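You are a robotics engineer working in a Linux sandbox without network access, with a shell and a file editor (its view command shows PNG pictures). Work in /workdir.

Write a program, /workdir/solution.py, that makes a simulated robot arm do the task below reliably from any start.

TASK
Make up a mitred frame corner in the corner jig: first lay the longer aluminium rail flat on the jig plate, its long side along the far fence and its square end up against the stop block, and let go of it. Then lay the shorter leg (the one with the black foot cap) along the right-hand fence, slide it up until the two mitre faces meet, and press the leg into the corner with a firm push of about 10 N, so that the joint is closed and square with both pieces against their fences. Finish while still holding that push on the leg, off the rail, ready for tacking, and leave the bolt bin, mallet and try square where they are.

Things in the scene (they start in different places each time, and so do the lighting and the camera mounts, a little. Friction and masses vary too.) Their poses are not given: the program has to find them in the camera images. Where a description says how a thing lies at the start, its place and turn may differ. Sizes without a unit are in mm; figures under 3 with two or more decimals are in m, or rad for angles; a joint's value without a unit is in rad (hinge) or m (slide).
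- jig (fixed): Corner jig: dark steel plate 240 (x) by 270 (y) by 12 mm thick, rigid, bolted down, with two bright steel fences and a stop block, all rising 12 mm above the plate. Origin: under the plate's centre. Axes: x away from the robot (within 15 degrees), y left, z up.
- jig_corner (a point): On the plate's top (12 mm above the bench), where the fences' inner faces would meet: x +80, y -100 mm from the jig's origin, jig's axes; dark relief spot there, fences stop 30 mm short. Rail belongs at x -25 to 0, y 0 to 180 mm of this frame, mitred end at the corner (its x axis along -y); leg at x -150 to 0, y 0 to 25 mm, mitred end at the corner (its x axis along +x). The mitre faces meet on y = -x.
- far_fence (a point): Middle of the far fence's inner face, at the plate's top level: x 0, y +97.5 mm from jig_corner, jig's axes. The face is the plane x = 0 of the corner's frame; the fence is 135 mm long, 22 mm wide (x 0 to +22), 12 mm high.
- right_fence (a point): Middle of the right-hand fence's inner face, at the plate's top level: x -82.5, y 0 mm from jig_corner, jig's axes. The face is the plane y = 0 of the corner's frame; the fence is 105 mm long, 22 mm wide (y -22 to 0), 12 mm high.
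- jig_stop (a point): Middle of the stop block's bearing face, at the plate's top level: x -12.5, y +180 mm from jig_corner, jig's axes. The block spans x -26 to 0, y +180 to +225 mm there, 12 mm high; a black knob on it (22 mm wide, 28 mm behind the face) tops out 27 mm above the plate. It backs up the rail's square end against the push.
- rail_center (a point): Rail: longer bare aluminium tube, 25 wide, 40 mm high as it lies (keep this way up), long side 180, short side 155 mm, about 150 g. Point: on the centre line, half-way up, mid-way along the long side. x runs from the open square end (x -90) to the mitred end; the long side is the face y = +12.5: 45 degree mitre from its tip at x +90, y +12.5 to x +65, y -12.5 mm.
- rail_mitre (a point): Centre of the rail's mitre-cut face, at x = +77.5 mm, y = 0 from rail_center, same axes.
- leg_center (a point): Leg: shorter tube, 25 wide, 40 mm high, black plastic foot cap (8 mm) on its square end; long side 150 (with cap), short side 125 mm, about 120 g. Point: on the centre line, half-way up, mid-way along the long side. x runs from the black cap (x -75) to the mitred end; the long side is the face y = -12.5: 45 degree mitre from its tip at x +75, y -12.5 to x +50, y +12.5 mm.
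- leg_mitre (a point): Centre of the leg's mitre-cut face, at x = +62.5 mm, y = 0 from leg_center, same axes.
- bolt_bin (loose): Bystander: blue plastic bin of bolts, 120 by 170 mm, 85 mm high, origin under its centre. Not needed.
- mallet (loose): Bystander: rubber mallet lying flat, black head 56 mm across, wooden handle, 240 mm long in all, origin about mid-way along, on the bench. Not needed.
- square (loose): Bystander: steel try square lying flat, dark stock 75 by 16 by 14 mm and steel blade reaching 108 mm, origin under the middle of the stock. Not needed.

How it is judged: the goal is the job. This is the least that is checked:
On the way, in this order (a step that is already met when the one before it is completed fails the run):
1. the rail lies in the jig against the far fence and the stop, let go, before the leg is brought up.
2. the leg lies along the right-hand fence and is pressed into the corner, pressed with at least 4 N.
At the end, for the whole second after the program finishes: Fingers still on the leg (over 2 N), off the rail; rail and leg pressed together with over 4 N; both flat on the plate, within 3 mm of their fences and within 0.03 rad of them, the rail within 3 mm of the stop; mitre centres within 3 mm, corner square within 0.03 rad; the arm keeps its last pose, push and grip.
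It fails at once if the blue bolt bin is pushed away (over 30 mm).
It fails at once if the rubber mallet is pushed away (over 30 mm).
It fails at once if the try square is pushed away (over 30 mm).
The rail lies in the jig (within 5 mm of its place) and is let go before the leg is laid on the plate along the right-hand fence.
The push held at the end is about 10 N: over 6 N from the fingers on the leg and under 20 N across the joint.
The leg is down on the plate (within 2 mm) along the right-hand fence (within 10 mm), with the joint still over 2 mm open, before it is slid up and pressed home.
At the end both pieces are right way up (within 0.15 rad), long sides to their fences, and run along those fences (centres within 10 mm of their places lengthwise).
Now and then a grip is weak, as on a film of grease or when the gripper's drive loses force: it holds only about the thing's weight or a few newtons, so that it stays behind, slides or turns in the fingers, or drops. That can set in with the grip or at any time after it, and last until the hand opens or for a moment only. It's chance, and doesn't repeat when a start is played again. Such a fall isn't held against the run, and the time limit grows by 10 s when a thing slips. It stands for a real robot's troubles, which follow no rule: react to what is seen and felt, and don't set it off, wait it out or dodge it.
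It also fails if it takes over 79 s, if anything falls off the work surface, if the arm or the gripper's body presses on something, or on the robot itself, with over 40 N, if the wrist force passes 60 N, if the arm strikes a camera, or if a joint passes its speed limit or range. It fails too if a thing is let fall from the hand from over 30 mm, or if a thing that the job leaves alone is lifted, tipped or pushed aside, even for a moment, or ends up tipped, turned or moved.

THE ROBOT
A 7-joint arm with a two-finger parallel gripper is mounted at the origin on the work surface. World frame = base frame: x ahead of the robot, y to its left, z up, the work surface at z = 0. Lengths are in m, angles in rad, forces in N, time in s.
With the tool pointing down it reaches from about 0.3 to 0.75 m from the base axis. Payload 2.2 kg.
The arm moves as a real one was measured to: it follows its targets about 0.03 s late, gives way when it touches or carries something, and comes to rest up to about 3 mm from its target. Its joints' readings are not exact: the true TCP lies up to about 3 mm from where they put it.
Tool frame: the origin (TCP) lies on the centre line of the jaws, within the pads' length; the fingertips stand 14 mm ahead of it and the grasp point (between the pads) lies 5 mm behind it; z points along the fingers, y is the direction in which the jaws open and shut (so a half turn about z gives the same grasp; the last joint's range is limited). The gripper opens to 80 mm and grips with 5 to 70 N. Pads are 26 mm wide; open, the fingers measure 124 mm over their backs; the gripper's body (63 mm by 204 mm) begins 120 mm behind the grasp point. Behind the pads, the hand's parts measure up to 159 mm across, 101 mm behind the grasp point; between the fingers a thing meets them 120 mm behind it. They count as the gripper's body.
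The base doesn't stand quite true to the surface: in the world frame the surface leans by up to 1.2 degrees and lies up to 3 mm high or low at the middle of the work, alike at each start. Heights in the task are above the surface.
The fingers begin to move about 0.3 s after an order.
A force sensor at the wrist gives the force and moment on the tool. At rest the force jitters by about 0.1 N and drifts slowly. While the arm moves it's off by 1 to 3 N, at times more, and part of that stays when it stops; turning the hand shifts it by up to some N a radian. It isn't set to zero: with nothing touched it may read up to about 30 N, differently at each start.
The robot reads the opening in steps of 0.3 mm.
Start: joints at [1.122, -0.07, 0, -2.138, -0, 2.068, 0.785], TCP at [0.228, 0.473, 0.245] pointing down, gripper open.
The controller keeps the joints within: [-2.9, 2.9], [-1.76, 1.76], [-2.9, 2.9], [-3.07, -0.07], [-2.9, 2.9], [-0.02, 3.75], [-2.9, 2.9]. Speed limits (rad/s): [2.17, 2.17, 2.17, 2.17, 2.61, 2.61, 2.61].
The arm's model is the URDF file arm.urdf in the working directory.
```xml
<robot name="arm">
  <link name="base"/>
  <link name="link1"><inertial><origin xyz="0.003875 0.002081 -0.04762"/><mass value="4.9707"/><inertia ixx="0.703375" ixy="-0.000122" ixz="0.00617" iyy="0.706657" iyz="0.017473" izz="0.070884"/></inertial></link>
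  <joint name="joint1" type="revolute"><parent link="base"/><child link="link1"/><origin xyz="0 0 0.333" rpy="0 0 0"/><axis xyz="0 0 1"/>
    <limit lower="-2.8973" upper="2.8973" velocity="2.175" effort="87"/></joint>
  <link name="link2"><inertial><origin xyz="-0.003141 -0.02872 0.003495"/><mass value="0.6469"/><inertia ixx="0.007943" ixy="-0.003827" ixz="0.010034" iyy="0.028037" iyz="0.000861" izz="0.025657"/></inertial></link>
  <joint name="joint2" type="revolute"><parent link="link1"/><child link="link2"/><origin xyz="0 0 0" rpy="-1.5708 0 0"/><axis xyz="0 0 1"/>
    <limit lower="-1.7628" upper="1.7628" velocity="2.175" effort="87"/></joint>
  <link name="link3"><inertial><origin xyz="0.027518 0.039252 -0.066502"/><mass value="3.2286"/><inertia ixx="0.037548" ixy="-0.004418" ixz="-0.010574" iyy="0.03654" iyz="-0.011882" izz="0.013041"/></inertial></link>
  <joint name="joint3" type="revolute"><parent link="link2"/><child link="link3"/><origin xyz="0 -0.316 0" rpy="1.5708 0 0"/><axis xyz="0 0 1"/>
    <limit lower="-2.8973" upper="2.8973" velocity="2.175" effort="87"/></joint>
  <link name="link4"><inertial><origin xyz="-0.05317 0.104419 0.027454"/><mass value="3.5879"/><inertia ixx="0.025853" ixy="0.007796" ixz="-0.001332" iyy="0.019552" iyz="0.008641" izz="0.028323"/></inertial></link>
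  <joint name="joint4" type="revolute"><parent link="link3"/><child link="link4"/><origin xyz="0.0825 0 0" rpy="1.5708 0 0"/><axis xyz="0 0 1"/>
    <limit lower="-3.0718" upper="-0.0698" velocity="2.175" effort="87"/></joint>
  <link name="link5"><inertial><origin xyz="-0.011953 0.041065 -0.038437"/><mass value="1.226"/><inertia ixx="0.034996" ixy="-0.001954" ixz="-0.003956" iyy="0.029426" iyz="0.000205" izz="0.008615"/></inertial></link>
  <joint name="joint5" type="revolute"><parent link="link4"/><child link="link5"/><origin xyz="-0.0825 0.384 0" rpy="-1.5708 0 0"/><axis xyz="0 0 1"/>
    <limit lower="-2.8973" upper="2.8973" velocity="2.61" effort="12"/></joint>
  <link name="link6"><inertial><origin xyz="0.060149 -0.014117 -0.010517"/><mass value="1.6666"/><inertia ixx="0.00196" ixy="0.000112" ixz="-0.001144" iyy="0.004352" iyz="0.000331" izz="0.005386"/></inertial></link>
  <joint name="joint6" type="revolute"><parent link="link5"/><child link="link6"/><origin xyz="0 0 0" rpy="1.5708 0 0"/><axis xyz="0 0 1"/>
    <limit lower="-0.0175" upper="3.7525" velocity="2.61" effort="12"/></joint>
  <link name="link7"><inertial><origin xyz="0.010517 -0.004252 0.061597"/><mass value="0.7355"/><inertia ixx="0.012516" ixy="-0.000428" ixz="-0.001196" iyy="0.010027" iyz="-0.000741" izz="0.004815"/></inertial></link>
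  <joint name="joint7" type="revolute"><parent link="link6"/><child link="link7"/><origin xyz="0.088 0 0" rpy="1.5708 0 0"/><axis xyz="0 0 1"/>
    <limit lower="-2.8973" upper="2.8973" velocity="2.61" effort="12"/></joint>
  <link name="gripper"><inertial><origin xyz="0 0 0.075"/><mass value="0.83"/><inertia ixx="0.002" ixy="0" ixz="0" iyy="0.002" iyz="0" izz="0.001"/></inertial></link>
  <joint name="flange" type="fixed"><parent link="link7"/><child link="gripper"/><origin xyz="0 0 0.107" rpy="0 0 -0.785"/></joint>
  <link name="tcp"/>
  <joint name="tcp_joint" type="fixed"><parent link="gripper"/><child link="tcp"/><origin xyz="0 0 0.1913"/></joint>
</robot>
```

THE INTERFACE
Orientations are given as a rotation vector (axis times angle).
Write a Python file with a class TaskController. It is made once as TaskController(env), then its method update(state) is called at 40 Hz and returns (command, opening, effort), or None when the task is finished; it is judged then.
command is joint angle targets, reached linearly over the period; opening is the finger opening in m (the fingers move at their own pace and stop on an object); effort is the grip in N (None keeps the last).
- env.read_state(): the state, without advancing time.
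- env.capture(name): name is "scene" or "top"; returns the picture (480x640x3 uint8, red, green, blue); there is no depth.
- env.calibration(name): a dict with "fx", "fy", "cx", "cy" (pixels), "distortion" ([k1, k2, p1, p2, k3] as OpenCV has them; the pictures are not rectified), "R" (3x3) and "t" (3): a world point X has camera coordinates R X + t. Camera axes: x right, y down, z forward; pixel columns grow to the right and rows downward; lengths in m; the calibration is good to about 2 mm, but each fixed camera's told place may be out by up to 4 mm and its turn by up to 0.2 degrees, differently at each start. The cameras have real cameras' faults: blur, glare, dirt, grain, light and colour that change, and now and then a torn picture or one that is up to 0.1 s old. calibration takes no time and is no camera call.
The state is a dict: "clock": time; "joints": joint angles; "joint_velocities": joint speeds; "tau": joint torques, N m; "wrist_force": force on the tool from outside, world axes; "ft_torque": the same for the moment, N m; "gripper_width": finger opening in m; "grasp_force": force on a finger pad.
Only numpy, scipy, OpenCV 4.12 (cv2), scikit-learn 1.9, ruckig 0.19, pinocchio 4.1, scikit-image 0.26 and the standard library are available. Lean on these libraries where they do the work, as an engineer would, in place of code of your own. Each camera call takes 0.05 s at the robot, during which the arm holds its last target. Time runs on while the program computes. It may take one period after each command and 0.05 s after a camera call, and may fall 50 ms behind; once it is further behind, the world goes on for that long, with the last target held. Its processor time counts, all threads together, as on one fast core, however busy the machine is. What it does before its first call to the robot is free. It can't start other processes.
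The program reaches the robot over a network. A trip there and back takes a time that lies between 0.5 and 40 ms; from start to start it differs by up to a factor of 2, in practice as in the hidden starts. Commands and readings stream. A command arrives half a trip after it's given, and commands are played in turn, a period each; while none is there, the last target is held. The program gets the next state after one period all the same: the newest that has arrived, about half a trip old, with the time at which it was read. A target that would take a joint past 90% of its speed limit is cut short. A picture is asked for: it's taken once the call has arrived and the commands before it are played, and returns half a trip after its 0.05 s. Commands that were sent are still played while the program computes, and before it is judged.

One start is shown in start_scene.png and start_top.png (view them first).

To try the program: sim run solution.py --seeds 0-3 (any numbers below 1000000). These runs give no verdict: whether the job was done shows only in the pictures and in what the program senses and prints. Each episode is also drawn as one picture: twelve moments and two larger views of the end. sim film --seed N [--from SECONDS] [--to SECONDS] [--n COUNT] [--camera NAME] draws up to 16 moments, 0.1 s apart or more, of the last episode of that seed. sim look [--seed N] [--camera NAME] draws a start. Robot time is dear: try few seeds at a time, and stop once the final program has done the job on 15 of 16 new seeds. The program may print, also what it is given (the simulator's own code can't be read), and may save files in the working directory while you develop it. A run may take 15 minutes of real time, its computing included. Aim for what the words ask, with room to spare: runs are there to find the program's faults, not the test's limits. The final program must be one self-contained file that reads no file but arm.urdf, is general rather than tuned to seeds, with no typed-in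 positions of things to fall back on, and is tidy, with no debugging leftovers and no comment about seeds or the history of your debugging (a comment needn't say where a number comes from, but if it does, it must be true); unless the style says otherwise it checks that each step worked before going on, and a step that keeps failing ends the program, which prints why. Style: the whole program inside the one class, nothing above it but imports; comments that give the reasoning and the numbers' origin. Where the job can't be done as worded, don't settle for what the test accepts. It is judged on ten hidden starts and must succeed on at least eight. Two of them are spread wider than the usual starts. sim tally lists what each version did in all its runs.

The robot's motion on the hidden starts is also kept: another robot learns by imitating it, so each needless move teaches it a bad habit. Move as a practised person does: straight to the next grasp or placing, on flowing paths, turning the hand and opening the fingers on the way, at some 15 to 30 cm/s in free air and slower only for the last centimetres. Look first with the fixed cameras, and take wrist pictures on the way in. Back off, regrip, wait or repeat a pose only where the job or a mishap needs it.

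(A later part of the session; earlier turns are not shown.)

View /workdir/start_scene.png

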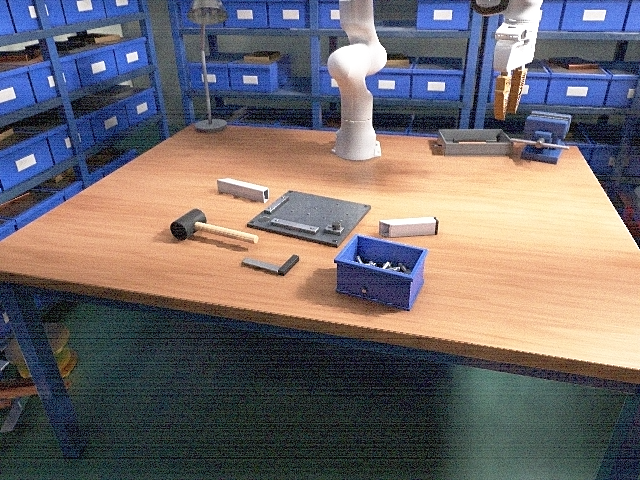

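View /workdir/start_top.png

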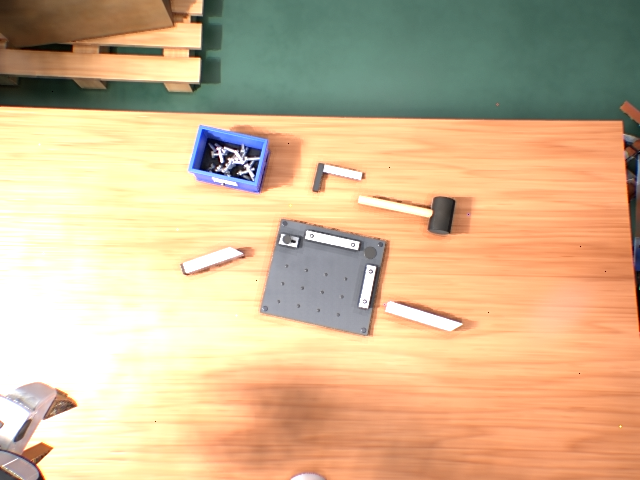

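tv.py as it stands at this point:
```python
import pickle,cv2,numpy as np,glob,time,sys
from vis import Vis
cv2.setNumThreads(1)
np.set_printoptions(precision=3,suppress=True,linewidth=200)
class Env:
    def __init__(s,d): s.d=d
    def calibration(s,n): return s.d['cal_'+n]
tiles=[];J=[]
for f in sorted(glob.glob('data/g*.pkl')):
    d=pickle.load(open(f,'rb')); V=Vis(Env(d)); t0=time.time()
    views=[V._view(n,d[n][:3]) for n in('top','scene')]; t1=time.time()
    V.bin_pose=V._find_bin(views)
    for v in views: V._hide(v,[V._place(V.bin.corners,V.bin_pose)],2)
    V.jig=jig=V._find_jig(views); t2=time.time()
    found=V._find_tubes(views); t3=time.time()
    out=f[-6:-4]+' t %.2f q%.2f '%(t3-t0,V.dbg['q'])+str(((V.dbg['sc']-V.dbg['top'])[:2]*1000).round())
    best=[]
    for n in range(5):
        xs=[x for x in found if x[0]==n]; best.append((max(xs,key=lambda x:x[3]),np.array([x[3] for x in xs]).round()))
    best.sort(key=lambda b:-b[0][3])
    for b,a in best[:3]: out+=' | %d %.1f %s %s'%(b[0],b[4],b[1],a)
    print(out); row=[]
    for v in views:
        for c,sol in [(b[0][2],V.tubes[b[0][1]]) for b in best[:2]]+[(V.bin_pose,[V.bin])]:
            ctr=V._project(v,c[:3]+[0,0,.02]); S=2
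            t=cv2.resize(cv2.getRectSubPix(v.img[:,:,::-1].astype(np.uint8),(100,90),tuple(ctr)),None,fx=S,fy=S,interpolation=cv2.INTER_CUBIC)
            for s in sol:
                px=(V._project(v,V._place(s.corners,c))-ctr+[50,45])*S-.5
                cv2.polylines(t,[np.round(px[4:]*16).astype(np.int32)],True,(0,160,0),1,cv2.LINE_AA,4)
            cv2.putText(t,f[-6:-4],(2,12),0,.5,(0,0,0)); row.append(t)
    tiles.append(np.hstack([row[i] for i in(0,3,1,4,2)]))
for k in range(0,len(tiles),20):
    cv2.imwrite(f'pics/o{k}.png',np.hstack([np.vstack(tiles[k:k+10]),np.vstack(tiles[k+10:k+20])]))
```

```bash
cd /workdir; cat > solution.py <<'E'
import itertools
from collections import deque
from types import SimpleNamespace

import cv2
import numpy as np
import pinocchio as pin
import ruckig
from scipy.optimize import least_squares


class TaskController:
    """Makes up a mitred corner: the cameras find the parts, touch seats them.

    A pose is (x, y, z, yaw) in the bench frame, whose z = 0 is the bench's
    surface. A tube's origin is under its centre; the jig's is on the bench
    under jig_corner. The job is a generator that yields once per period.
    """

    class Mishap(Exception):
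        """A step did not work: make safe, look again and retry."""

    DT = 1 / 40
    TRIES = 5

    # The bench's lean is alike at each start. Plane through seven fingertip
    # touches (residual 0.2 mm): height at the base, slope in x, slope in y.
    BENCH_PLANE = (-0.0013, -0.0040, 0.0041)

    # Sizes from the task.
    PLATE_TOP = 0.012
    TUBE_WIDTH = 0.025
    FINGERTIP = 0.014
    FINGER_THICKNESS = 0.022  # (124 mm over the backs - 80 mm opening) / 2
    SEAT = {"rail": (-0.0125, 0.090, PLATE_TOP, -np.pi / 2), "leg": (-0.075, 0.0125, PLATE_TOP, 0.0)}

    # TCP above a tube's underside: the pads cover its upper 21 mm and the
    # fingertips pass 7 mm over the 12 mm fences.
    GRASP_HEIGHT = 0.033
    OPENING = 0.056  # 15 mm spare on each side, for camera and arm errors
    GRIP = 45.0
    FINGER_DELAY = 0.3

    TRAVEL_SPEED = 0.28
    LIFT_SPEED = 0.18
    TURN_SPEED = 1.5  # with joint 1's share, under 90% of joint 7's limit
    LANDING_SPEED = 0.05
    LANDING_HEIGHT = 0.016  # feel the way down from above the fences' tops
    CLEARANCE = 0.014

    PUSH = 10.0
    HOLD_DOWN = 3.0  # keeps a tube flat for little friction
    HOLD_IN = 2.5  # keeps a tube on its fence
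    CRASH = 15.0  # far above the wrist sensor's error in motion
    # m/s per N. The arm gives 2 to 4 N/mm, so the force loop settles in about
    # 0.3 s: slow enough for the 0.1 s that commands and readings take.
    ADMITTANCE = 0.0012

    # Plan view of everything within reach, for coarse searches and clearances.
    CELL = 0.004
    GRID = np.stack(np.meshgrid(np.arange(0.10, 0.96, CELL), np.arange(-0.64, 0.64, CELL), indexing="ij"), -1)

    def __init__(self, env):
        self.env = env
        self.model = pin.buildModelFromUrdf("arm.urdf")
        self.data = self.model.createData()
        self.tcp = self.model.getFrameId("tcp")
        height, slope_x, slope_y = self.BENCH_PLANE
        self.bench = pin.SE3(pin.exp3(np.array([slope_y, -slope_x, 0.0])), np.array([0.0, 0.0, height]))
        self._build_shapes()
        self.shift = {"top": np.zeros(2), "scene": np.zeros(2)}
        self.poses = {}
        self.held = None
        self.rail_seated = False

        self.forces = deque(maxlen=24)
        self._sense(env.read_state())
        self.joints = np.array(self.state["joints"], float)
        self.target = self.hand.copy()
        self.tare = self.forces[-1]
        self.opening = self.state["gripper_width"]
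        self.job = self._job()

    def update(self, state):
        self._sense(state)
        try:
            next(self.job)
        except StopIteration:
            return None
        self.joints = self._inverse(self.target, self.joints)
        return self.joints.copy(), self.opening, self.GRIP

    # ------------------------------------------------------------------ the job

    def _job(self):
        for attempt in range(self.TRIES):
            piece = "leg" if self.rail_seated else "rail"
            try:
                if "leg" not in self.poses:
                    self._survey()
                if not self.rail_seated:
                    yield from self._fit_rail(attempt)
                piece = "leg"
                yield from self._fit_leg()
                print(f"Done: the corner is closed and held with {self._exerted()[0]:.1f} N.")
                return
            except self.Mishap as mishap:
                print(f"At {self.state['clock']:.1f} s, {piece}: {mishap}.")
            try:
                yield from self._recover(piece)
            except self.Mishap as mishap:
                print(f"Stopped, no way to recover: {mishap}.")
                return
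        print(f"Stopped: the job failed {self.TRIES} times.")

    def _fit_rail(self, attempt):
        # The rail comes down between the far fence, the stop and the end of the
        # right fence. Its mitre clears that end while the two gaps add up to
        # under 30 mm, so 9 mm each leaves the same room towards all three. A
        # retry gives more of it to the fence, whose error does not cancel.
        gaps = (0.009, 0.009) if attempt == 0 else (0.013, 0.007)
        seat = self._seat("rail")
        place = self._compose(seat, (gaps[1], -gaps[0], 0, 0))
        yield from self._pick("rail", place)
        yield from self._lay(place)
        yield from self._slide_to_fence(0, 1, gaps[0])
        yield from self._slide_home(1, (self.HOLD_IN, 0, -self.HOLD_DOWN), gaps[1], self._rest_on_stop)
        self.poses["rail"] = seat
        yield from self._release()
        self.rail_seated = True

    def _fit_leg(self):
        # Down 9 mm off the fence with the joint well open, then across and up.
        side_gap, joint_gap = 0.009, 0.026
        place = self._compose(self._seat("leg"), (-joint_gap, side_gap, 0, 0))
        yield from self._pick("leg", place)
        yield from self._lay(place)
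        yield from self._slide_to_fence(1, -1, side_gap)
        yield from self._slide_home(0, (0, -self.HOLD_IN, -self.HOLD_DOWN), joint_gap, self._press_joint)

    def _pick(self, name, place):
        """Grip a tube so that the wrist can turn it to `place`."""
        self.grasp, self.opening = self._choose_grasp(name, place)
        goal = self._unwrapped(self._compose(self.poses[name], self.grasp))
        path = self._plan(goal, self._finger_outline(self.opening), self.FINGERTIP)
        # Ordered early, the fingers start to close just as the hand arrives.
        lead = round(0.7 * self.FINGER_DELAY / self.DT)
        yield from self._follow(path[:-lead])
        self.opening = 0.0
        yield from self._follow(path[-lead:])
        if name == "leg":
            # The arm is off the jig and has to wait for the fingers anyway.
            self._check_rail()
            yield
        yield from self._await_grip()
        self.held = name
        self.grasp[2] = self.hand[2] - self.poses[name][2]

    def _lay(self, place):
        """Carry the held tube to `place` and put it flat on the plate."""
        yield from self._carry(place)
        early = yield from self._touch_down(place[2] + self.grasp[2])
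        if early > 0.008:
            raise self.Mishap(f"it came down on something {early * 1000:.0f} mm too high")
        if abs(early) > 0.0025:
            # It has slid or tipped in the fingers; let go, it settles flat.
            yield from self._regrip(np.r_[self.target[:2], place[2] + self.grasp[2], self.target[3]])

    def _carry(self, place):
        goal = self._unwrapped(self._compose(place, self.grasp))
        goal[2] += self.LANDING_HEIGHT
        outline = self._in_hand(self._outline(self.tubes[self.held]))
        yield from self._follow(self._plan(goal, outline, self.grasp[2], self.LANDING_SPEED))

    def _touch_down(self, height, depth=0.004):
        """Lower to contact; return how far above `height` that was."""
        while self.hand[2] > height - depth:
            # The sensor's offset wanders in motion, so compare with a moment ago.
            self.tare = np.median(list(self.forces)[:-10], axis=0)
            if self._force()[2] > self.HOLD_DOWN:
                break
            self._check_grip()
            self.target[2] -= self.DT * np.clip(3 * (self.target[2] - height), 0.014, self.LANDING_SPEED)
            yield
        return self.hand[2] - height

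    def _slide_to_fence(self, axis, sign, gap):
        travel = yield from self._slide(axis, sign, (0, 0, -self.HOLD_DOWN), gap, 0.014)
        if travel is None:
            raise self.Mishap("no fence was felt")

    def _slide_home(self, axis, hold, gap, finish):
        """Slide along the fence to the end and `finish` there.

        Only the pads' friction drives this, so a weak grip shows as a hand
        that moves on without the force rising. A fresh grip is the cure.
        """
        direction = self._jig_axes()[:, axis]
        home = self.hand + np.r_[gap * direction, 0]
        for _ in range(3):
            start = self.hand[:3].copy()
            gap = (home[:3] - start) @ direction
            travel = yield from self._slide(axis, 1, hold, gap, 0.014)
            if travel is not None and travel < gap - 0.014:
                raise self.Mishap(f"it was stopped {(gap - travel) * 1000:.0f} mm short")
            if travel is not None and (yield from finish()) and abs(self.hand[2] - home[2]) < 0.002:
                return
            yield from self._regrip(np.r_[home[:3] - 0.004 * direction, self.target[3]])
        raise self.Mishap("it keeps slipping in the fingers")

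    def _rest_on_stop(self):
        """Take the load off, or the arm would spring and shift the rail on release."""
        for _ in range(12):
            yield from self._comply((1.0, 1.0, -1.0))
        return True

    def _press_joint(self):
        """Build up the push; True once it has stood still for 0.4 s.

        The mitre wedges the leg into its fence and the rail into its corner.
        Without friction 10 N along the leg makes 14 N across the joint.
        """
        start = self.hand[:3].copy()
        direction = self._jig_axes()[:, 0]
        recent = deque(maxlen=16)
        for _ in range(round(3 / self.DT)):
            yield from self._comply((self.PUSH, -self.HOLD_IN, -self.HOLD_DOWN))
            recent.append((self._exerted()[0], (self.hand[:3] - start) @ direction))
            push, advance = np.array(recent).T
            if advance[-1] > 0.008:
                break
            if len(recent) == recent.maxlen and abs(push.mean() - self.PUSH) < 0.7 and np.ptp(advance) < 0.0004:
                return True
        return False

    def _recover(self, name):
        """Put down what is held, get out of the picture and find the piece again."""
        if self.held and self._holding():
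            # Mid-plate is flat, clear of the fences and a good backdrop.
            spare = self._compose(self.poses["jig"], (-0.105, 0.110, self.PLATE_TOP, self.SEAT[name][3]))
            try:
                yield from self._carry(spare)
                yield from self._touch_down(spare[2] + self.grasp[2])
            except self.Mishap as mishap:
                print(f"While putting it down: {mishap}.")
        near = self.hand[:3].copy()
        self.held = None
        yield from self._release()
        if name not in self.poses:
            return
        for radius in (0.14, 0.30):
            stand = self._standoff(near, radius)
            yield from self._follow(self._plan(stand, self._finger_outline(self.opening), self.FINGERTIP), False)
            views = self._look()
            if self._find_tubes(views, [name]):
                break
            yield
        else:
            raise self.Mishap(f"the {name} is not to be seen standing anywhere")
        self.rail_seated = self._rail_in_place(views)
        yield

    # ------------------------------------------------------- fingers and touch

    def _holding(self):
        return abs(self.state["gripper_width"] - self.TUBE_WIDTH) < 0.004

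    def _check_grip(self):
        if self.held and not self._holding():
            raise self.Mishap("it has slipped out of the fingers")

    def _await_grip(self):
        widths = deque(maxlen=3)
        for _ in range(round(1.5 / self.DT)):
            widths.append(self.state["gripper_width"])
            if self._holding() and len(widths) == 3 and np.ptp(widths) < 0.0005 and self.state["grasp_force"] > 0.5 * self.GRIP:
                return
            yield
        if not self._holding():
            raise self.Mishap(f"the fingers closed to {widths[-1] * 1000:.0f} mm, not on its 25 mm width")

    def _release(self):
        self.held = None
        self.opening = max(self.OPENING, self.state["gripper_width"])
        for _ in range(round(1 / self.DT)):
            yield
            if self.state["gripper_width"] > self.TUBE_WIDTH + 0.012:
                return
        raise self.Mishap("the fingers do not open")

    def _regrip(self, pose):
        """Let the tube lie on the plate, grip it afresh at `pose` and bear down."""
        print(f"At {self.state['clock']:.1f} s, {self.held}: it has moved in the fingers; gripping afresh.")
        name = self.held
        self.target[:3] = self.hand[:3]
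        yield from self._release()
        direction = self._place([(0, 1, 0)], (0, 0, 0, pose[3]))[0]
        move = pose - self.target
        move[:3] -= direction * (move[:3] @ direction)  # stay centred on the tube
        yield from self._follow(self.target + np.outer(self._profile(np.linalg.norm(move), 0.06), move))
        self.opening = 0.0
        for _ in range(round(self.FINGER_DELAY / self.DT)):
            yield
        self.tare = np.median(list(self.forces)[-6:], axis=0)
        yield from self._await_grip()
        self.held = name

    def _slide(self, axis, sign, hold, gap, overrun):
        """Move along a jig axis, keeping the forces `hold` on the others.

        Returns the distance to the contact, or None if there is none within
        `overrun` past the expected `gap`.
        """
        direction = sign * self._jig_axes()[:, axis]
        start = self.hand[:3].copy()
        speed = 0.0
        while (travel := (self.hand[:3] - start) @ direction) < gap + overrun:
            # Friction at the holding forces comes to 2 or 3 N.
            if sign * self._exerted()[axis] > 5.5:
                return travel
            speed = min(speed + 0.3 * self.DT, 0.04 if travel < gap - 0.014 else 0.018)
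            yield from self._comply(hold, axis, sign * speed)
        return None

    def _comply(self, wanted, axis=None, speed=0.0):
        """One period of force control in jig axes; a zero in `wanted` holds position."""
        self._check_grip()
        if np.linalg.norm(self._force()) > 2 * self.CRASH:
            raise self.Mishap("it has jammed")
        wanted = np.array(wanted, float)
        velocity = np.clip(self.ADMITTANCE * (wanted - self._exerted()), -0.015, 0.015) * (wanted != 0)
        if axis is not None:
            velocity[axis] = speed
        self.target[:3] += self._jig_axes() @ velocity * self.DT
        yield

    def _force(self):
        return (self.forces[-1] + self.forces[-2]) / 2 - self.tare

    def _exerted(self):
        """Force of the hand on the work, in jig axes."""
        return -self._force() @ self._jig_axes()

    # ------------------------------------------------------------------ motion

    def _sense(self, state):
        self.state = state
        tool = self._forward(np.asarray(state["joints"]))
        # The yaw is counted on past a half turn, as joints 1 and 7 count it.
        rough = state["joints"][0] - state["joints"][6] + np.pi / 4
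        yaw = rough + self._wrap(np.arctan2(tool.rotation[1, 0], tool.rotation[0, 0]) - rough)
        self.hand = np.r_[tool.translation, yaw]
        force = self.bench.rotation.T @ state["wrist_force"]
        self.forces.extend([force] * (1 if self.forces else self.forces.maxlen))

    def _forward(self, joints):
        pin.framesForwardKinematics(self.model, self.data, joints)
        return self.bench.actInv(self.data.oMf[self.tcp])

    def _inverse(self, pose, joints, rounds=3):
        """Joints for the hand square to the bench, with joint 3 left at zero."""
        joints = joints.copy()
        free = [0, 1, 3, 4, 5, 6]
        goal = pin.SE3(pin.rpy.rpyToMatrix(np.pi, 0.0, pose[3]), pose[:3].copy())
        for _ in range(rounds):
            error = pin.log6(self._forward(joints).actInv(goal)).vector
            jacobian = pin.computeFrameJacobian(self.model, self.data, joints, self.tcp)[:, free]
            step = np.linalg.solve(jacobian.T @ jacobian + 1e-5 * np.eye(6), jacobian.T @ error)
            joints[free] += np.clip(step, -0.3, 0.3)
        return np.clip(joints, self.model.lowerPositionLimit + 0.02, self.model.upperPositionLimit - 0.02)

    def _wrist_angle(self, pose):
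        """Joint 7 for a hand pose; the URDF turns the gripper by 45 degrees."""
        return self._wrap(np.arctan2(pose[1], pose[0]) - pose[3] + np.pi / 4)

    def _unwrapped(self, pose):
        """The same hand pose, its yaw counted so that joint 7 stays in range."""
        return np.r_[pose[:3], np.arctan2(pose[1], pose[0]) + np.pi / 4 - self._wrist_angle(pose)]

    def _choose_grasp(self, name, place):
        """Hand pose in the tube's frame, and the opening to approach with.

        The middle is best, as the tube hangs level there; other spots and a
        narrower opening serve when something stands in the fingers' way.
        """
        heights = self._heights(0.006, without=name)
        options = []
        for along, turn, opening in itertools.product((0, -0.02, 0.02, -0.04), (0, np.pi), (self.OPENING, 0.042)):
            grasp = np.array([along, 0, self.GRASP_HEIGHT, turn])
            here, there = (self._unwrapped(self._compose(pose, grasp)) for pose in (self.poses[name], place))
            blocked = self._heights_at(heights, self._finger_outline(opening), here) > here[2] - self.FINGERTIP
            wrist = max(abs(self._wrist_angle(here)), abs(self._wrist_angle(there)))
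            turning = 0.5 * abs(here[3] - self.target[3]) + abs(there[3] - here[3])
            cost = turning + 200 * max(wrist - 2.8, 0) + 100 * blocked.mean() + 50 * abs(along) + (opening < self.OPENING)
            options.append((cost, grasp, opening))
        return min(options, key=lambda option: option[0])[1:]

    def _standoff(self, point, radius):
        """The nearest hand pose that leaves the top camera a view around `point`."""
        view = self._camera("top")
        ring = [(radius * np.cos(a), radius * np.sin(a), 0.0) for a in np.arange(0, 2 * np.pi, 0.5)]
        wanted = self._mask(view, [point * (1, 1, 0) + ring, self._corners("rail", self._seat("rail"))])
        options = []
        for bearing, reach in itertools.product(np.arange(-1.2, 1.21, 0.2), (0.36, 0.48)):
            wrist = np.clip(self.joints[6], -2.5, 2.5)
            pose = np.array([reach * np.cos(bearing), reach * np.sin(bearing), 0.16, bearing + np.pi / 4 - wrist])
            joints = self._inverse(pose, np.r_[bearing, self.joints[1:6], wrist], 8)
            hidden = self._mask(view, self._arm_hulls(joints))[wanted].mean()
            options.append((10 * hidden + np.linalg.norm(pose[:2] - self.target[:2]), pose))
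        return min(options, key=lambda option: option[0])[1]

    def _profile(self, distance, speed, end_speed=0.0):
        """Share of a jerk-limited move that is done after each period."""
        if distance < 1e-4:
            return np.ones(1)
        move = ruckig.InputParameter(1)
        move.target_position, move.target_velocity = [distance], [end_speed]
        move.max_velocity, move.max_acceleration, move.max_jerk = [speed], [0.8], [6.0]
        trajectory = ruckig.Trajectory(1)
        ruckig.Ruckig(1).calculate(move, trajectory)
        times = np.linspace(0, trajectory.duration, int(np.ceil(trajectory.duration / self.DT)) + 1)[1:]
        return np.array([trajectory.at_time(t)[0][0] for t in times]) / distance

    def _plan(self, goal, outline, hang, end_speed=0.0):
        """One flowing arc: rise, travel and descent overlap as far as is safe.

        `outline` is the plan of what hangs lowest, `hang` below the TCP. The
        arc is no higher than its obstacles need, so a slip has little to fall.
        """
        start = self.target.copy()
        move = goal - start
        length = max(np.hypot(*move[:2]), abs(move[3]) * self.TRAVEL_SPEED / self.TURN_SPEED)
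        share = self._profile(length, self.TRAVEL_SPEED)
        track = start + np.outer(share, move)
        reach = np.hypot(*track[:, :2].T)
        bow = max(min(0.32, reach[0], reach[-1]) - reach.min(), 0)  # stay off the arm's own base
        track[:, :2] *= (1 + bow * np.sin(np.pi * share) / reach)[:, None]

        floor = self._heights_at(self._heights(0.012, self.held), outline, track).max(1) + self.CLEARANCE + hang
        floor[np.minimum(share, 1 - share) * length < 0.002] = 0  # straight up and down is free
        top = max(floor.max(), goal[2] + 0.02 * (end_speed > 0))
        glide = max(start[2] - top, 0) * (1 - share)
        climb, drop = max(top - start[2], 0), top - goal[2]
        below = climb * (1 - self._profile(climb, self.LIFT_SPEED))
        fallen = drop * self._profile(drop, self.LIFT_SPEED, end_speed)
        ticks, slack = np.arange(len(share)), top - floor + 1e-6
        set_off = max((np.searchsorted(-below, -slack) - ticks).max(), 0)
        descend = max((set_off + ticks - np.searchsorted(fallen, slack)).max() + 1, len(below))

        def padded(values, first, delay):
            return np.r_[np.full(delay, first), values, np.full(descend + len(fallen), values[-1])][:descend + len(fallen)]

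        path = np.stack([padded(track[:, i], start[i], set_off) for i in range(4)], 1)
        path[:, 2] = top + padded(glide, max(start[2] - top, 0), set_off) - padded(below, climb, 0) - padded(fallen, 0, descend)
        return path

    def _follow(self, path, guarded=True):
        """Play a path through free air, minding the grip and the wrist force."""
        for pose in path:
            self._check_grip()
            jolt = self.forces[-1] - self.forces[-8]
            if guarded and np.linalg.norm(jolt) > self.CRASH:
                self.target[:3] = self.hand[:3]
                raise self.Mishap("the hand met something on its way")
            self.target = pose.copy()
            yield

    def _heights(self, margin, without=None):
        """Map of how high things stand on the bench, each grown by `margin`."""
        things = [(name, solid) for name in self.poses if name != without for solid in self.shapes[name]]
        heights = np.zeros(self.GRID.shape[:2], np.float32)
        placed = [self._place(solid.corners, self.poses[name]) for name, solid in things]
        placed.append(self._place(self.knob.corners, self.poses["jig"]))
        for corners in sorted(placed, key=lambda c: c[4, 2]):
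            cells = np.round((corners[:4, :2] - self.GRID[0, 0]) / self.CELL).astype(np.int32)
            cv2.fillConvexPoly(heights, cells[:, ::-1].copy(), corners[4, 2])
        size = 2 * round(margin / self.CELL) + 1
        return cv2.dilate(heights, cv2.getStructuringElement(cv2.MORPH_ELLIPSE, (size, size)))

    def _heights_at(self, heights, outline, poses):
        cells = np.round((self._place(outline, poses)[..., :2] - self.GRID[0, 0]) / self.CELL).astype(int)
        cells = np.clip(cells, 0, np.array(heights.shape) - 1)
        return heights[cells[..., 0], cells[..., 1]]

    def _finger_outline(self, opening):
        across = opening / 2 + np.linspace(0, self.FINGER_THICKNESS, 3)
        return np.array([(x, y, 0) for x in (-0.013, 0, 0.013) for y in (*across, *-across)])

    def _outline(self, solids):
        x = np.concatenate([solid.corners[:, 0] for solid in solids])
        return np.array([(u, y, 0) for u in np.linspace(x.min(), x.max(), 15) for y in (-0.0125, 0.0125)])

    def _in_hand(self, points):
        return self._place(points - self.grasp[:3], (0, 0, 0, -self.grasp[3]))

    # ---------------------------------------------------------------- geometry

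    def _build_shapes(self):
        """Everything as four-sided prisms, in mm from the task's description."""

        def box(x0, x1, y0, y1, *rest):
            return self._prism([(x0, y0), (x1, y0), (x1, y1), (x0, y1)], *rest)

        self.plate = box(-200, 40, -35, 235, 0, 12)
        self.fences = [box(*plan, 12, 24, 1) for plan in ((0, 22, 30, 165), (-135, -30, -22, 0), (-26, 0, 180, 225))]
        self.knob = box(-24, -2, 197, 219, 24, 39)
        self.tubes = {
            "rail": [self._prism([(-90, -12.5), (65, -12.5), (90, 12.5), (-90, 12.5)], 0, 40, 1)],
            "leg": [self._prism([(-67, -12.5), (75, -12.5), (50, 12.5), (-67, 12.5)], 0, 40, 1),
                    box(-75, -67, -12.5, 12.5, 0, 40, -1)],
        }
        # The mallet's origin is under its head, whose length and the handle's
        # thickness are read off the pictures.
        self.shapes = {
            "jig": [self.plate, *self.fences],
            "bin": [box(-60, 60, -85, 85, 0, 85)],
            "mallet": [box(-28, 28, -45, 45, 0, 56), box(28, 212, -12, 12, 10, 36)],
            **self.tubes,
        }

    @staticmethod
    def _prism(plan, bottom, top, tone=0):
        """`tone` is 1 if the top is brighter than its surroundings, -1 if darker."""
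        corners = np.array([(*point, z) for z in (bottom, top) for point in plan]) / 1000
        faces = [[4, 5, 6, 7], [3, 2, 1, 0]] + [[i, (i + 1) % 4, 4 + (i + 1) % 4, 4 + i] for i in range(4)]
        left = {(a, b): k for k, face in enumerate(faces) for a, b in zip(face, face[1:] + face[:1])}
        edges = [(a, b, k, left[b, a]) for (a, b), k in left.items() if k < left[b, a]]
        return SimpleNamespace(corners=corners, faces=np.array(faces), edges=np.array(edges), tone=tone)

    @staticmethod
    def _place(points, poses):
        """Local points in the bench frame, for one pose or many."""
        poses = np.asarray(poses)[..., None, :]
        c, s = np.cos(poses[..., 3]), np.sin(poses[..., 3])
        x, y, z = np.asarray(points).T
        return np.stack([c * x - s * y, s * x + c * y, z + 0 * c], -1) + poses[..., :3]

    @staticmethod
    def _wrap(angle):
        return (angle + np.pi) % (2 * np.pi) - np.pi

    def _compose(self, pose, local):
        return np.r_[self._place([local[:3]], pose)[0], pose[3] + local[3]]

    def _seat(self, name):
        return self._compose(self.poses["jig"], self.SEAT[name])

    def _jig_axes(self):
        return pin.rpy.rpyToMatrix(0.0, 0.0, self.poses["jig"][3])

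    def _corners(self, name, pose):
        return self._place(np.vstack([solid.corners for solid in self.shapes[name]]), pose)

    def _hulls(self, name):
        return [self._place(solid.corners, self.poses[name]) for solid in self.shapes[name]]

    def _arm_hulls(self, joints):
        """Point sets that enclose the links, the gripper's body and the fingers."""
        tool = self._forward(joints)
        origins = [np.zeros(3)] + [self.bench.actInv(self.data.oMi[i].translation) for i in (2, 4, 5, 7)]
        origins.append(tool.act(np.array([0, 0, -0.2])))
        cube = np.array(list(itertools.product((-1, 1), repeat=3)))
        ball = np.vstack([0.05 * cube, 0.085 * np.eye(3), -0.085 * np.eye(3)])
        hulls = [np.vstack([a + ball, b + ball]) for a, b in zip(origins, origins[1:])]
        for half, z in (((0.035, 0.105, 0.045), -0.15), ((0.015, 0.06, 0.06), -0.045)):
            hulls.append((cube * half + (0, 0, z)) @ tool.rotation.T + tool.translation)
        return hulls

    # ------------------------------------------------------------------ vision

    def _survey(self):
        """Find everything; each find is blanked out before the next search."""
        self.poses = {}
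        views = self._look()
        self._find_bin(views)
        self._find_jig(views)
        self._find_mallet(views)
        if not self._find_tubes(views, ["rail", "leg"]):
            raise self.Mishap("the two tubes are not both to be seen")

    def _check_rail(self):
        # One picture each is enough to confirm; an alarm has to stand a better look.
        if not (self._rail_in_place(self._look(1)) or self._rail_in_place(self._look())):
            self.rail_seated = False
            raise self.Mishap("the rail has not stayed in its place")

    def _rail_in_place(self, views):
        """Measured against the jig in the same cameras, so that their errors cancel."""
        seat = self._seat("rail")
        if np.linalg.norm(self.poses["rail"][:2] - seat[:2]) > 0.03:
            return False
        for view in views:
            self._mark_metal(view)
        score = self._scorer(views, self.tubes["rail"], True)
        pose, _ = max((self._climb(score, seat + (0, 0, 0, flip), (0.003, 0.002, 0, 0.02), (3, 1, 1, 1))
                       for flip in (0, np.pi)), key=lambda fit: fit[1])
        self.poses["rail"] = pose
        return np.linalg.norm(pose[:2] - seat[:2]) < 0.004 and abs(pose[3] - seat[3]) < 0.04

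    def _camera(self, name):
        cal = self.env.calibration(name)
        K = np.array([[cal["fx"], 0, cal["cx"]], [0, cal["fy"], cal["cy"]], [0, 0, 1]])
        P = K @ np.c_[cal["R"], cal["t"]] @ self.bench.homogeneous
        return SimpleNamespace(name=name, K=K, P=P, distortion=np.asarray(cal["distortion"], float))

    def _look(self, count=3):
        """Both cameras' pictures, as the maps that the searches use."""
        views = []
        for name in ("top", "scene"):
            view = self._camera(name)
            # The median of three drops a torn picture and some of the grain.
            picture = np.sort([self.env.capture(name) for _ in range(count)], axis=0)[count // 2]
            picture = cv2.undistort(picture, view.K, view.distortion).astype(np.float32)
            r, g, b = cv2.split(cv2.GaussianBlur(picture, (0, 0), 0.7))
            view.red, view.light = r, (r + g + b) / 3
            # Wood is warm, in shadow too; metal is neutral; the bin is cold.
            view.warmth = (r - b) / (np.maximum(r, b) + 10)
            level = cv2.blur(view.light, (61, 61)) + 20
            view.slopes = cv2.merge([cv2.Sobel(channel, -1, *order, scale=1 / 8) / level
                                     for channel in ((2 * r + g) / 3, (2 * b + g) / 3) for order in ((1, 0), (0, 1))])
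            view.hidden = np.zeros(r.shape, bool)
            self._hide([view], self._arm_hulls(self.joints))
            for name in self.poses.keys() & {"bin", "mallet"}:
                self._hide([view], self._hulls(name))
            views.append(view)
        return views

    def _find_bin(self, views):
        plan = 0
        for view in views:
            blue = np.maximum(-self._plan_view(view, view.warmth, 0.07), 0)
            plan = plan + np.minimum(blue / (np.percentile(blue, 99.3) + 1e-3), 1)  # the bin fills about 2%
        yaws = np.radians(np.arange(-90, 90, 10))
        seed, _ = self._peak(self._responses(plan, [(self.shapes["bin"][0].corners, 1)], yaws), yaws)
        self.poses["bin"], _ = self._climb(self._scorer(views, self.shapes["bin"]), seed, (0.005, 0.005, 0, 0.07), (4, 2, 1, 1))
        self._hide(views, self._hulls("bin"))

    def _find_jig(self, views):
        # Coarse: a dark plate on lighter wood. The fences stand off the plate
        # in the slanting scene camera, so only the top camera uses them.
        centre = self.plate.corners[:4].mean(0)
        plate = [(self.plate.corners - centre, -1)]
        fences = [(fence.corners - centre, 0) for fence in self.fences]
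        top, scene = (np.pad(self._plan_view(view, np.log(view.red + 20), self.PLATE_TOP), 48, "edge") for view in views)
        yaws = np.radians(np.arange(-24, 25, 4))
        seed, likeness = self._peak(np.array([
            cv2.matchTemplate(top, self._stamp(plate + fences, yaw, 48), cv2.TM_CCOEFF_NORMED)
            + 0.5 * cv2.matchTemplate(scene, self._stamp(plate, yaw, 48), cv2.TM_CCOEFF_NORMED) for yaw in yaws]), yaws)
        if likeness < 0.4:
            raise self.Mishap("the jig is not to be seen")
        solids = self.shapes["jig"]
        seed = self._compose(seed, (*-centre, 0))
        by_top, _ = self._climb(self._scorer(views[:1], solids), seed, (0.003, 0.003, 0, 0.015), (3, 2, 1, 1, 1, 1, 1))
        by_scene, _ = self._climb(self._scorer(views[1:], solids), by_top, (0.004, 0.003, 0, 0), (5, 2, 1, 1, 1, 1))

        # Each camera's told pose is worth about a pixel. Take the place that
        # suits both best, and keep what is left as each picture's offset.
        def pixels(poses):
            return np.array([self._project(view, self._place([centre], pose)[0]) for view, pose in zip(views, poses)])

        seen = pixels([by_top, by_scene])
        fit = least_squares(lambda xy: (seen - pixels([(*xy, *by_top[2:])] * 2)).ravel(), by_top[:2])
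        for view, offset in zip(views, fit.fun.reshape(2, 2)):
            self.shift[view.name] += offset
        self.poses["jig"], _ = self._climb(self._scorer(views, solids), (*fit.x, *by_top[2:]), (6e-4, 6e-4, 0, 0.004), (1, 1, 1))

    def _find_mallet(self, views):
        """Found by its black head. In glare its handle would pass for a tube."""
        plan = 0
        for view in views:
            shade = np.log(cv2.medianBlur(view.red.astype(np.uint8), 61) + np.float32(20)) - np.log(view.red + 20)
            shade[view.hidden | self._mask(view, self._hulls("jig"), 2)] = 0
            shade = np.maximum(self._plan_view(view, shade, 0.03), 0)
            plan = plan + np.minimum(shade / (np.percentile(shade, 99.7) + 1e-3), 1)
        yaws = np.radians(np.arange(0, 180, 15))
        seed, _ = self._peak(self._responses(plan, [(self.shapes["mallet"][0].corners, 1)], yaws), yaws)
        score = self._scorer(views, self.shapes["mallet"])
        fits = [self._climb(score, seed + (0, 0, 0, turn), (0.004, 0.004, 0, 0.05), (2, 1, 1))
                for turn in (-0.25, 0, 0.25, np.pi - 0.25, np.pi, np.pi + 0.25)]
        self.poses["mallet"] = max(fits, key=lambda fit: fit[1])[0]
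        self._hide(views, self._hulls("mallet"))

    def _find_tubes(self, views, names):
        """Set the poses of the named tubes; False if they are not all there."""
        for view in views:
            self._mark_metal(view)
        # A tube's sides mirror the wood, but its top is always bright metal:
        # search the plane of the tops for bars that both cameras agree on.
        ground = np.minimum(self._heights(0, None), self.PLATE_TOP) * (len(names) == 1)
        ground *= self._plan_mask(self._hulls("jig")[0])
        plan = sum(self._plan_view(view, view.metal, ground + 0.04) for view in views)
        bar = np.array([(-1, -1, 0), (1, -1, 0), (1, 1, 0), (-1, 1, 0)])
        layers = [(bar * (0.07, 0.04, 0), -0.275), (bar * (0.07, 0.02, 0), 0), (bar * (0.07, 0.009, 0), 1)]
        yaws = np.radians(np.arange(0, 180, 10))
        responses = self._responses(plan, layers, yaws)
        reach = np.linalg.norm(self.GRID, axis=-1)
        responses[:, (reach < 0.24) | (reach > 0.82)] = 0
        for other in self.tubes.keys() - names:
            responses[:, self._plan_mask(self._corners(other, self.poses[other]), 3)] = 0

        fits = []
        for _ in range(len(names) + 1):
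            seed, strength = self._peak(responses, yaws)
            if strength < 0.8:  # a clearly seen tube gives 2 or more
                break
            seed[2] = ground[tuple(np.round((seed[:2] - self.GRID[0, 0]) / self.CELL).astype(int))]
            seed, _ = self._climb(self._scorer(views, self.tubes["rail"], True), seed, (0.008, 0.003, 0, 0.05), (3,))
            responses[:, self._plan_mask(self._corners("rail", seed), 8)] = 0
            # Length, cap and mitre tell which tube it is and which way round.
            fits.append({})
            for name in names:
                score = self._scorer(views, self.tubes[name], True)
                pose, value = max((self._climb(score, seed + (0, 0, 0, flip), (0.005, 0.001, 0, 0.015), (4, 1, 1, 1, 1))
                                   for flip in (0, np.pi)), key=lambda fit: fit[1])
                fits[-1][name] = (pose, value * strength)
        if len(fits) < len(names):
            return False
        best = max(itertools.permutations(fits, len(names)), key=lambda pick: sum(f[n][1] for f, n in zip(pick, names)))
        self.poses.update({name: fit[name][0] for fit, name in zip(best, names)})
        return True

    def _mark_metal(self, view):
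        """Rate each pixel from -1 (background) to 1 (tube); glare comes out near 0."""
        small = cv2.resize(np.clip(255 * view.warmth, 0, 255).astype(np.uint8), None, fx=0.25, fy=0.25, interpolation=cv2.INTER_AREA)
        wood = cv2.resize(cv2.medianBlur(small, 15), view.light.shape[::-1]) / np.float32(255)
        metal = np.clip((0.65 * wood - view.warmth) / (0.5 * wood + 0.03), -1, 1)
        # The plate is neutral too, so there the fences set the scale of brightness.
        plate, fences = self._mask(view, self._hulls("jig")[:1], 2), self._mask(view, self._hulls("jig")[1:])
        dark = np.median(view.light[plate])
        bright = max(np.percentile(view.light[fences], 75), dark + 15)
        metal[plate] = np.clip(np.minimum(2 * (view.light[plate] - dark) / (bright - dark) - 1, 2 * metal[plate] + 1), -1, 1)
        metal[fences] = np.minimum(metal[fences], 0)
        metal[view.hidden] = -0.3
        view.metal, view.row_sums = metal, np.cumsum(metal, 1) - metal / 2

    def _match(self, view, solid, poses, filled):
        """How well a solid's visible edges lie on the picture's, for nearby poses."""
        pixels = self._project(view, self._place(solid.corners, poses)).astype(np.float32)
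        middle = len(pixels) // 2
        face = pixels[middle][solid.faces]
        onward = np.roll(face, -1, 1)
        area = (face[..., 1] * onward[..., 0] - face[..., 0] * onward[..., 1]).sum(1) / 2
        width = area / np.linalg.norm(onward - face, axis=2).max(1)
        # A face seen nearly edge-on must not have its outline counted twice.
        first, second, left, right = solid.edges.T
        weight = 0.7 * np.clip(np.maximum(width[left], width[right]) / 2.5, 0, 1) * (solid.tone >= 0)
        weight[left == 0] = 1

        # Cut the edges into pieces of up to 12 pixels, with four samples each.
        span = pixels[:, second] - pixels[:, first]
        pieces = np.ceil(np.linalg.norm(span[middle], axis=1) / 12).astype(int) * (weight > 0)
        edge = np.repeat(np.arange(len(pieces)), pieces)
        step = span[:, edge] / pieces[edge, None].astype(np.float32)
        along = np.concatenate([np.arange(n) for n in pieces])[:, None] + (np.arange(4) + 0.5) / 4
        points = (pixels[:, first[edge], None] + step[:, :, None] * along[..., None].astype(np.float32)).reshape(len(pixels), -1, 2)
        slopes = np.einsum("nepc->nec", self._sample(view.slopes, points).reshape(len(pixels), -1, 4, 4)) / 4
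        size = np.hypot(step[..., 0], step[..., 1]) + 1e-6
        red, blue = ((slopes[..., c] * step[..., 1] - slopes[..., c + 1] * step[..., 0]) / size for c in (0, 2))
        contrast = np.hypot(red, blue)
        of_top = left[edge] == 0
        if solid.tone:
            contrast = np.where(of_top, np.maximum(solid.tone * (1.1 * blue + 0.3 * red), 0), contrast)
        # The root keeps one strong edge, such as a shadow's, from ruling the fit.
        score = (size * (np.sqrt(contrast) - 0.08)) @ weight[edge]
        if filled and solid.tone > 0:
            # The metal inside the top face, summed round its rim (Green's theorem).
            sums = self._sample(view.row_sums, points).reshape(len(pixels), -1, 4).mean(2)
            score -= 0.1 * (sums * step[..., 1]) @ of_top
        return score

    def _scorer(self, views, solids, filled=False):
        return lambda poses: sum(self._match(view, solid, poses, filled) for view in views for solid in solids)

    def _climb(self, score, pose, steps, rounds):
        """Best pose on ever finer grids, each `rounds[i]` steps to either side."""
        pose, steps = np.array(pose, float), np.array(steps, float)
        for count in rounds:
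            moves = np.array(list(itertools.product(*[np.arange(-count, count + 1) * s if s else [0] for s in steps])))
            poses = np.c_[self._place(moves[:, :3], pose), pose[3] + moves[:, 3]]
            scores = score(poses)
            pose, steps = poses[scores.argmax()], 0.6 * steps
        return pose, scores.max()

    def _stamp(self, layers, yaw, half):
        """Plan-view template of (corners, value) layers, `half` cells to either side."""
        stamp = np.zeros((2 * half + 1,) * 2, np.float32)
        for corners, value in layers:
            cells = self._place(corners[:4], (0, 0, 0, yaw))[:, 1::-1] / self.CELL + half
            cv2.fillConvexPoly(stamp, np.round(16 * cells).astype(np.int32), value, shift=4)
        return stamp

    def _responses(self, plan, layers, yaws):
        stamps = [self._stamp(layers, yaw, 28) for yaw in yaws]
        return np.array([cv2.filter2D(plan, -1, s / s[s > 0].sum(), borderType=cv2.BORDER_CONSTANT) for s in stamps])

    def _peak(self, responses, yaws):
        k, i, j = np.unravel_index(responses.argmax(), responses.shape)
        return np.array([*self.GRID[i, j], 0, yaws[k]]), responses[k, i, j]

    def _project(self, view, points):
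        rays = points @ view.P[:, :3].T + view.P[:, 3]
        return rays[..., :2] / rays[..., 2:] + self.shift[view.name]

    @staticmethod
    def _sample(image, pixels):
        return cv2.remap(image, pixels.astype(np.float32), None, cv2.INTER_LINEAR)

    def _plan_view(self, view, image, height):
        points = np.dstack([self.GRID, np.broadcast_to(height, self.GRID.shape[:2])])
        return self._sample(image, self._project(view, points))

    @staticmethod
    def _fill(shape, polygons, grow):
        mask = np.zeros(shape, np.uint8)
        for polygon in polygons:
            cv2.fillConvexPoly(mask, cv2.convexHull(np.round(polygon).astype(np.int32, order="C")), 1)
        return cv2.dilate(mask, np.ones((2 * grow + 1,) * 2)) > 0

    def _mask(self, view, hulls, grow=0):
        return self._fill((480, 640), [self._project(view, hull) for hull in hulls], grow)

    def _plan_mask(self, hull, grow=0):
        return self._fill(self.GRID.shape[:2], [((hull[:, :2] - self.GRID[0, 0]) / self.CELL)[:, ::-1]], grow)

    def _hide(self, views, hulls):
        for view in views:
            view.hidden |= self._mask(view, hulls, 2)
            view.slopes[view.hidden] = 0
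E
cat > tv.py <<'E'
import pickle,cv2,numpy as np,glob,time,sys
from solution import TaskController as T
cv2.setNumThreads(1)
np.set_printoptions(precision=3,suppress=True,linewidth=200)
class Env:
    def __init__(s,d): s.d=d; s.n={'top':0,'scene':0}
    def calibration(s,n): return s.d['cal_'+n]
    def read_state(s): return s.d['st']
    def capture(s,n): s.n[n]+=1; return s.d[n][(s.n[n]-1)%len(s.d[n])]
class D(T):
    def _peak(s,r,y):
        o=T._peak(s,r,y); s.pk.append(o[1]); return o
if __name__=='__main__':
  tiles=[]
  for f in sorted(glob.glob(sys.argv[1] if len(sys.argv)>1 else 'data/g*.pkl')):
    d=pickle.load(open(f,'rb')); V=D(Env(d)); V.pk=[]; t0=time.time()
    try: V._survey()
    except V.Mishap as e: print(f,e,V.pk); continue
    print(f[5:-4],'t %.2f'%(time.time()-t0),np.array(V.pk).round(1),V.poses['rail'],V.poses['leg'],V.poses['mallet'])
    row=[]
    for n,sl in(('top',np.s_[110:420,90:560]),('scene',np.s_[110:320,90:560])):
        v=V._camera(n); im=cv2.undistort(d[n][0],v.K,v.distortion)[:,:,::-1].copy()
        for k,c in dict(rail=(0,160,0),leg=(0,0,255),mallet=(255,0,255),bin=(0,255,255),jig=(255,200,0)).items():
            for h in V._hulls(k): cv2.polylines(im,[np.round(V._project(v,h[4:])*16).astype(np.int32)],True,c,1,cv2.LINE_AA,4)
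        row.append(im[sl].copy())
    cv2.putText(row[0],f[5:-4],(2,12),0,.5,(0,0,0)); tiles.append(row[0])
  while len(tiles)%20: tiles.append(tiles[0]*0)
  for k in range(0,len(tiles),20):
    cv2.imwrite(f'pics/o{k}.png',np.vstack([np.hstack(tiles[k+i:k+i+4]) for i in range(0,20,4)]))
E
python3 tv.py
```

```text
g00 t 0.91 [1.4 1.3 1.6 2.7 2.3 0.6] [ 0.451 -0.386  0.     1.454] [0.522 0.317 0.    0.064] [ 0.724 -0.384  0.     1.451]
g01 t 0.89 [1.6 0.9 1.5 2.6 2.5 0.9] [ 0.482 -0.447  0.     0.583] [ 0.344  0.334  0.    -0.076] [ 0.72  -0.369  0.     1.733]
g02 t 0.86 [1.5 1.  1.6 2.1 2.  0.6] [ 0.399 -0.308  0.     2.338] [0.368 0.356 0.    5.153] [ 0.7   -0.357  0.     1.179]
g03 t 0.88 [1.4 1.1 1.6 2.5 2.2 0.4] [ 0.55  -0.264  0.     1.933] [0.523 0.324 0.    6.002] [ 0.785 -0.365  0.     1.571]
g04 t 0.86 [1.6 1.1 1.7 2.2 2.1 0.7] [0.483 0.201 0.    5.659] [ 0.415 -0.376  0.     4.823] [ 0.772 -0.33   0.     1.731]
g05 t 0.88 [1.3 1.2 1.5 2.7 2.2 0.7] [ 0.539 -0.219  0.     0.398] [0.426 0.426 0.    0.137] [ 0.728 -0.396  0.     1.309]
g06 t 0.81 [1.4 1.2 1.7 2.5 2.1 0.7] [0.474 0.321 0.    2.284] [ 0.438 -0.259  0.     5.806] [ 0.752 -0.312  0.     1.621]
g07 t 0.77 [1.4 1.  1.5 2.5 2.4 0.7] [ 0.376 -0.255  0.     4.4  ] [0.4   0.445 0.    0.052] [ 0.725 -0.312  0.     1.241]
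g08 t 0.78 [1.4 1.  1.6 2.5 2.4 0.7] [0.417 0.282 0.    3.654] [ 0.404 -0.341  0.     1.105] [ 0.75  -0.372  0.     1.621]
g09 t 0.82 [1.4 1.  1.5 2.5 1.4 0.6] [0.489 0.421 0.    4.842] [ 0.459 -0.264  0.     3.344] [ 0.724 -0.405  0.     0.997]
g10 t 0.86 [1.4 0.8 1.8 2.6 2.4 0.7] [ 0.544 -0.233  0.     4.184] [0.375 0.379 0.    3.504] [ 0.762 -0.353  0.     1.713]
g11 t 0.85 [1.3 1.  1.6 2.1 1.6 0.7] [0.43  0.308 0.    3.253] [ 0.605 -0.342  0.     4.14 ] [ 0.708 -0.395  0.     1.371]
g12 t 0.86 [1.5 1.2 1.6 2.5 2.3 0.5] [ 0.407 -0.206  0.     1.026] [0.494 0.298 0.    4.667] [ 0.705 -0.417  0.     0.997]
g13 t 0.90 [1.4 1.  1.8 2.1 2.  0.6] [ 0.443 -0.291  0.     5.379] [0.373 0.289 0.    4.926] [ 0.724 -0.351  0.     1.421]
g14 t 0.93 [1.5 1.1 1.7 2.8 2.1 0.9] [0.582 0.396 0.    3.184] [ 0.532 -0.225  0.     5.13 ] [ 0.841 -0.251  0.     1.469]
g15 t 0.83 [1.4 1.2 1.8 2.2 2.2 0.7] [0.418 0.279 0.    4.088] [ 0.435 -0.307  0.     6.031] [ 0.766 -0.399  0.     1.401]
g16 t 0.93 [1.5 0.7 1.6 2.4 1.9 0.8] [0.494 0.426 0.    5.85 ] [ 0.526 -0.441  0.     3.346] [ 0.738 -0.372  0.     1.179]
g17 t 0.83 [1.3 1.2 1.7 2.5 2.1 0.6] [ 0.479 -0.265  0.     2.33 ] [0.514 0.332 0.    3.392] [ 0.756 -0.387  0.     1.309]
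g18 t 0.87 [1.4 1.  1.6 2.4 1.9 0.7] [0.411 0.444 0.    0.725] [ 0.496 -0.41   0.     0.855] [ 0.673 -0.356  0.     1.047]
g19 t 0.85 [1.4 1.1 1.7 2.2 2.1 0.7] [0.365 0.266 0.    2.015] [ 0.465 -0.259  0.     6.02 ] [ 0.7   -0.387  0.     0.965]
g20 t 0.83 [1.5 1.1 1.6 2.4 2.3 0.7] [0.437 0.248 0.    1.108] [ 0.536 -0.285  0.     1.622] [ 0.762 -0.419  0.     1.671]
g21 t 0.87 [1.2 1.3 1.7 2.4 2.2 0.7] [ 0.542  0.363  0.    -0.076] [ 0.49  -0.391  0.     4.25 ] [ 0.707 -0.356  0.     1.439]
g22 t 0.86 [1.6 1.1 1.5 2.4 2.1 0.6] [0.446 0.27  0.    1.469] [ 0.333 -0.4    0.     5.966] [ 0.723 -0.393  0.     1.259]
g23 t 0.88 [1.4 0.9 1.6 2.4 2.2 0.5] [ 0.598 -0.291  0.     2.124] [0.488 0.287 0.    3.937] [ 0.773 -0.338  0.     1.451]
g24 t 0.85 [1.3 1.  1.6 2.2 2.1 0.4] [ 0.519 -0.343  0.     1.979] [0.402 0.28  0.    4.325] [ 0.758 -0.35   0.     1.371]
g25 t 0.87 [1.5 1.3 1.7 2.2 2.1 0.6] [ 0.487 -0.299  0.     2.046] [0.434 0.202 0.    2.873] [ 0.752 -0.348  0.     1.441]
g26 t 1.01 [1.3 1.1 1.4 2.5 1.7 0.8] [ 0.539 -0.364  0.     3.416] [0.505 0.299 0.    0.027] [ 0.774 -0.322  0.     1.621]
g27 t 0.85 [1.6 1.2 1.6 2.7 2.2 0.6] [0.477 0.232 0.    0.359] [ 0.421 -0.441  0.     3.201] [ 0.748 -0.363  0.     1.339]
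g28 t 0.86 [1.4 0.9 1.6 2.5 2.1 0.6] [ 0.565 -0.202  0.     4.329] [0.515 0.405 0.    2.293] [ 0.716 -0.346  0.     1.571]
g29 t 0.87 [1.3 1.2 1.7 2.3 2.1 0.6] [ 0.406 -0.326  0.     1.343] [0.511 0.22  0.    0.908] [ 0.776 -0.389  0.     1.833]
g30 t 0.87 [1.5 1.1 1.7 2.8 2.1 0.7] [0.491 0.314 0.    0.024] [ 0.57  -0.344  0.     2.471] [ 0.778 -0.383  0.     1.371]
g31 t 0.88 [1.4 1.2 1.6 2.4 2.3 0.6] [ 0.563 -0.377  0.     3.085] [0.532 0.324 0.    1.095] [ 0.723 -0.4    0.     1.521]
g32 t 0.89 [1.4 1.  1.8 2.6 2.6 0.6] [0.454 0.384 0.    3.645] [ 0.605 -0.288  0.     0.389] [ 0.737 -0.427  0.     1.259]
g33 t 0.87 [1.4 1.1 1.7 2.2 2.1 0.6] [ 0.524 -0.256  0.     5.032] [0.526 0.41  0.    1.325] [ 0.739 -0.352  0.     1.551]
g34 t 0.84 [1.3 1.3 1.6 2.5 1.8 0.6] [0.509 0.321 0.    0.906] [ 0.471 -0.358  0.     5.68 ] [ 0.742 -0.387  0.     1.177]
g35 t 0.81 [1.4 1.3 1.7 2.5 2.2 0.6] [0.482 0.22  0.    1.773] [ 0.464 -0.397  0.     0.638] [ 0.73  -0.362  0.     1.533]
g36 t 0.87 [1.5 1.3 1.6 2.3 1.9 0.5] [ 0.516 -0.371  0.     2.955] [0.525 0.336 0.    3.4  ] [ 0.781 -0.392  0.     1.591]
g37 t 0.86 [1.4 1.1 1.6 2.2 2.1 0.6] [ 0.441 -0.284  0.     5.354] [0.513 0.221 0.    2.115] [ 0.796 -0.34   0.     1.901]
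g38 t 0.79 [1.4 1.1 1.6 2.2 2.1 0.5] [0.462 0.213 0.    4.909] [ 0.48  -0.362  0.     5.901] [ 0.695 -0.361  0.     1.159]
g39 t 0.81 [1.5 1.1 1.6 2.5 2.2 0.6] [0.504 0.317 0.    4.341] [ 0.527 -0.421  0.     1.539] [ 0.792 -0.379  0.     1.689]
```

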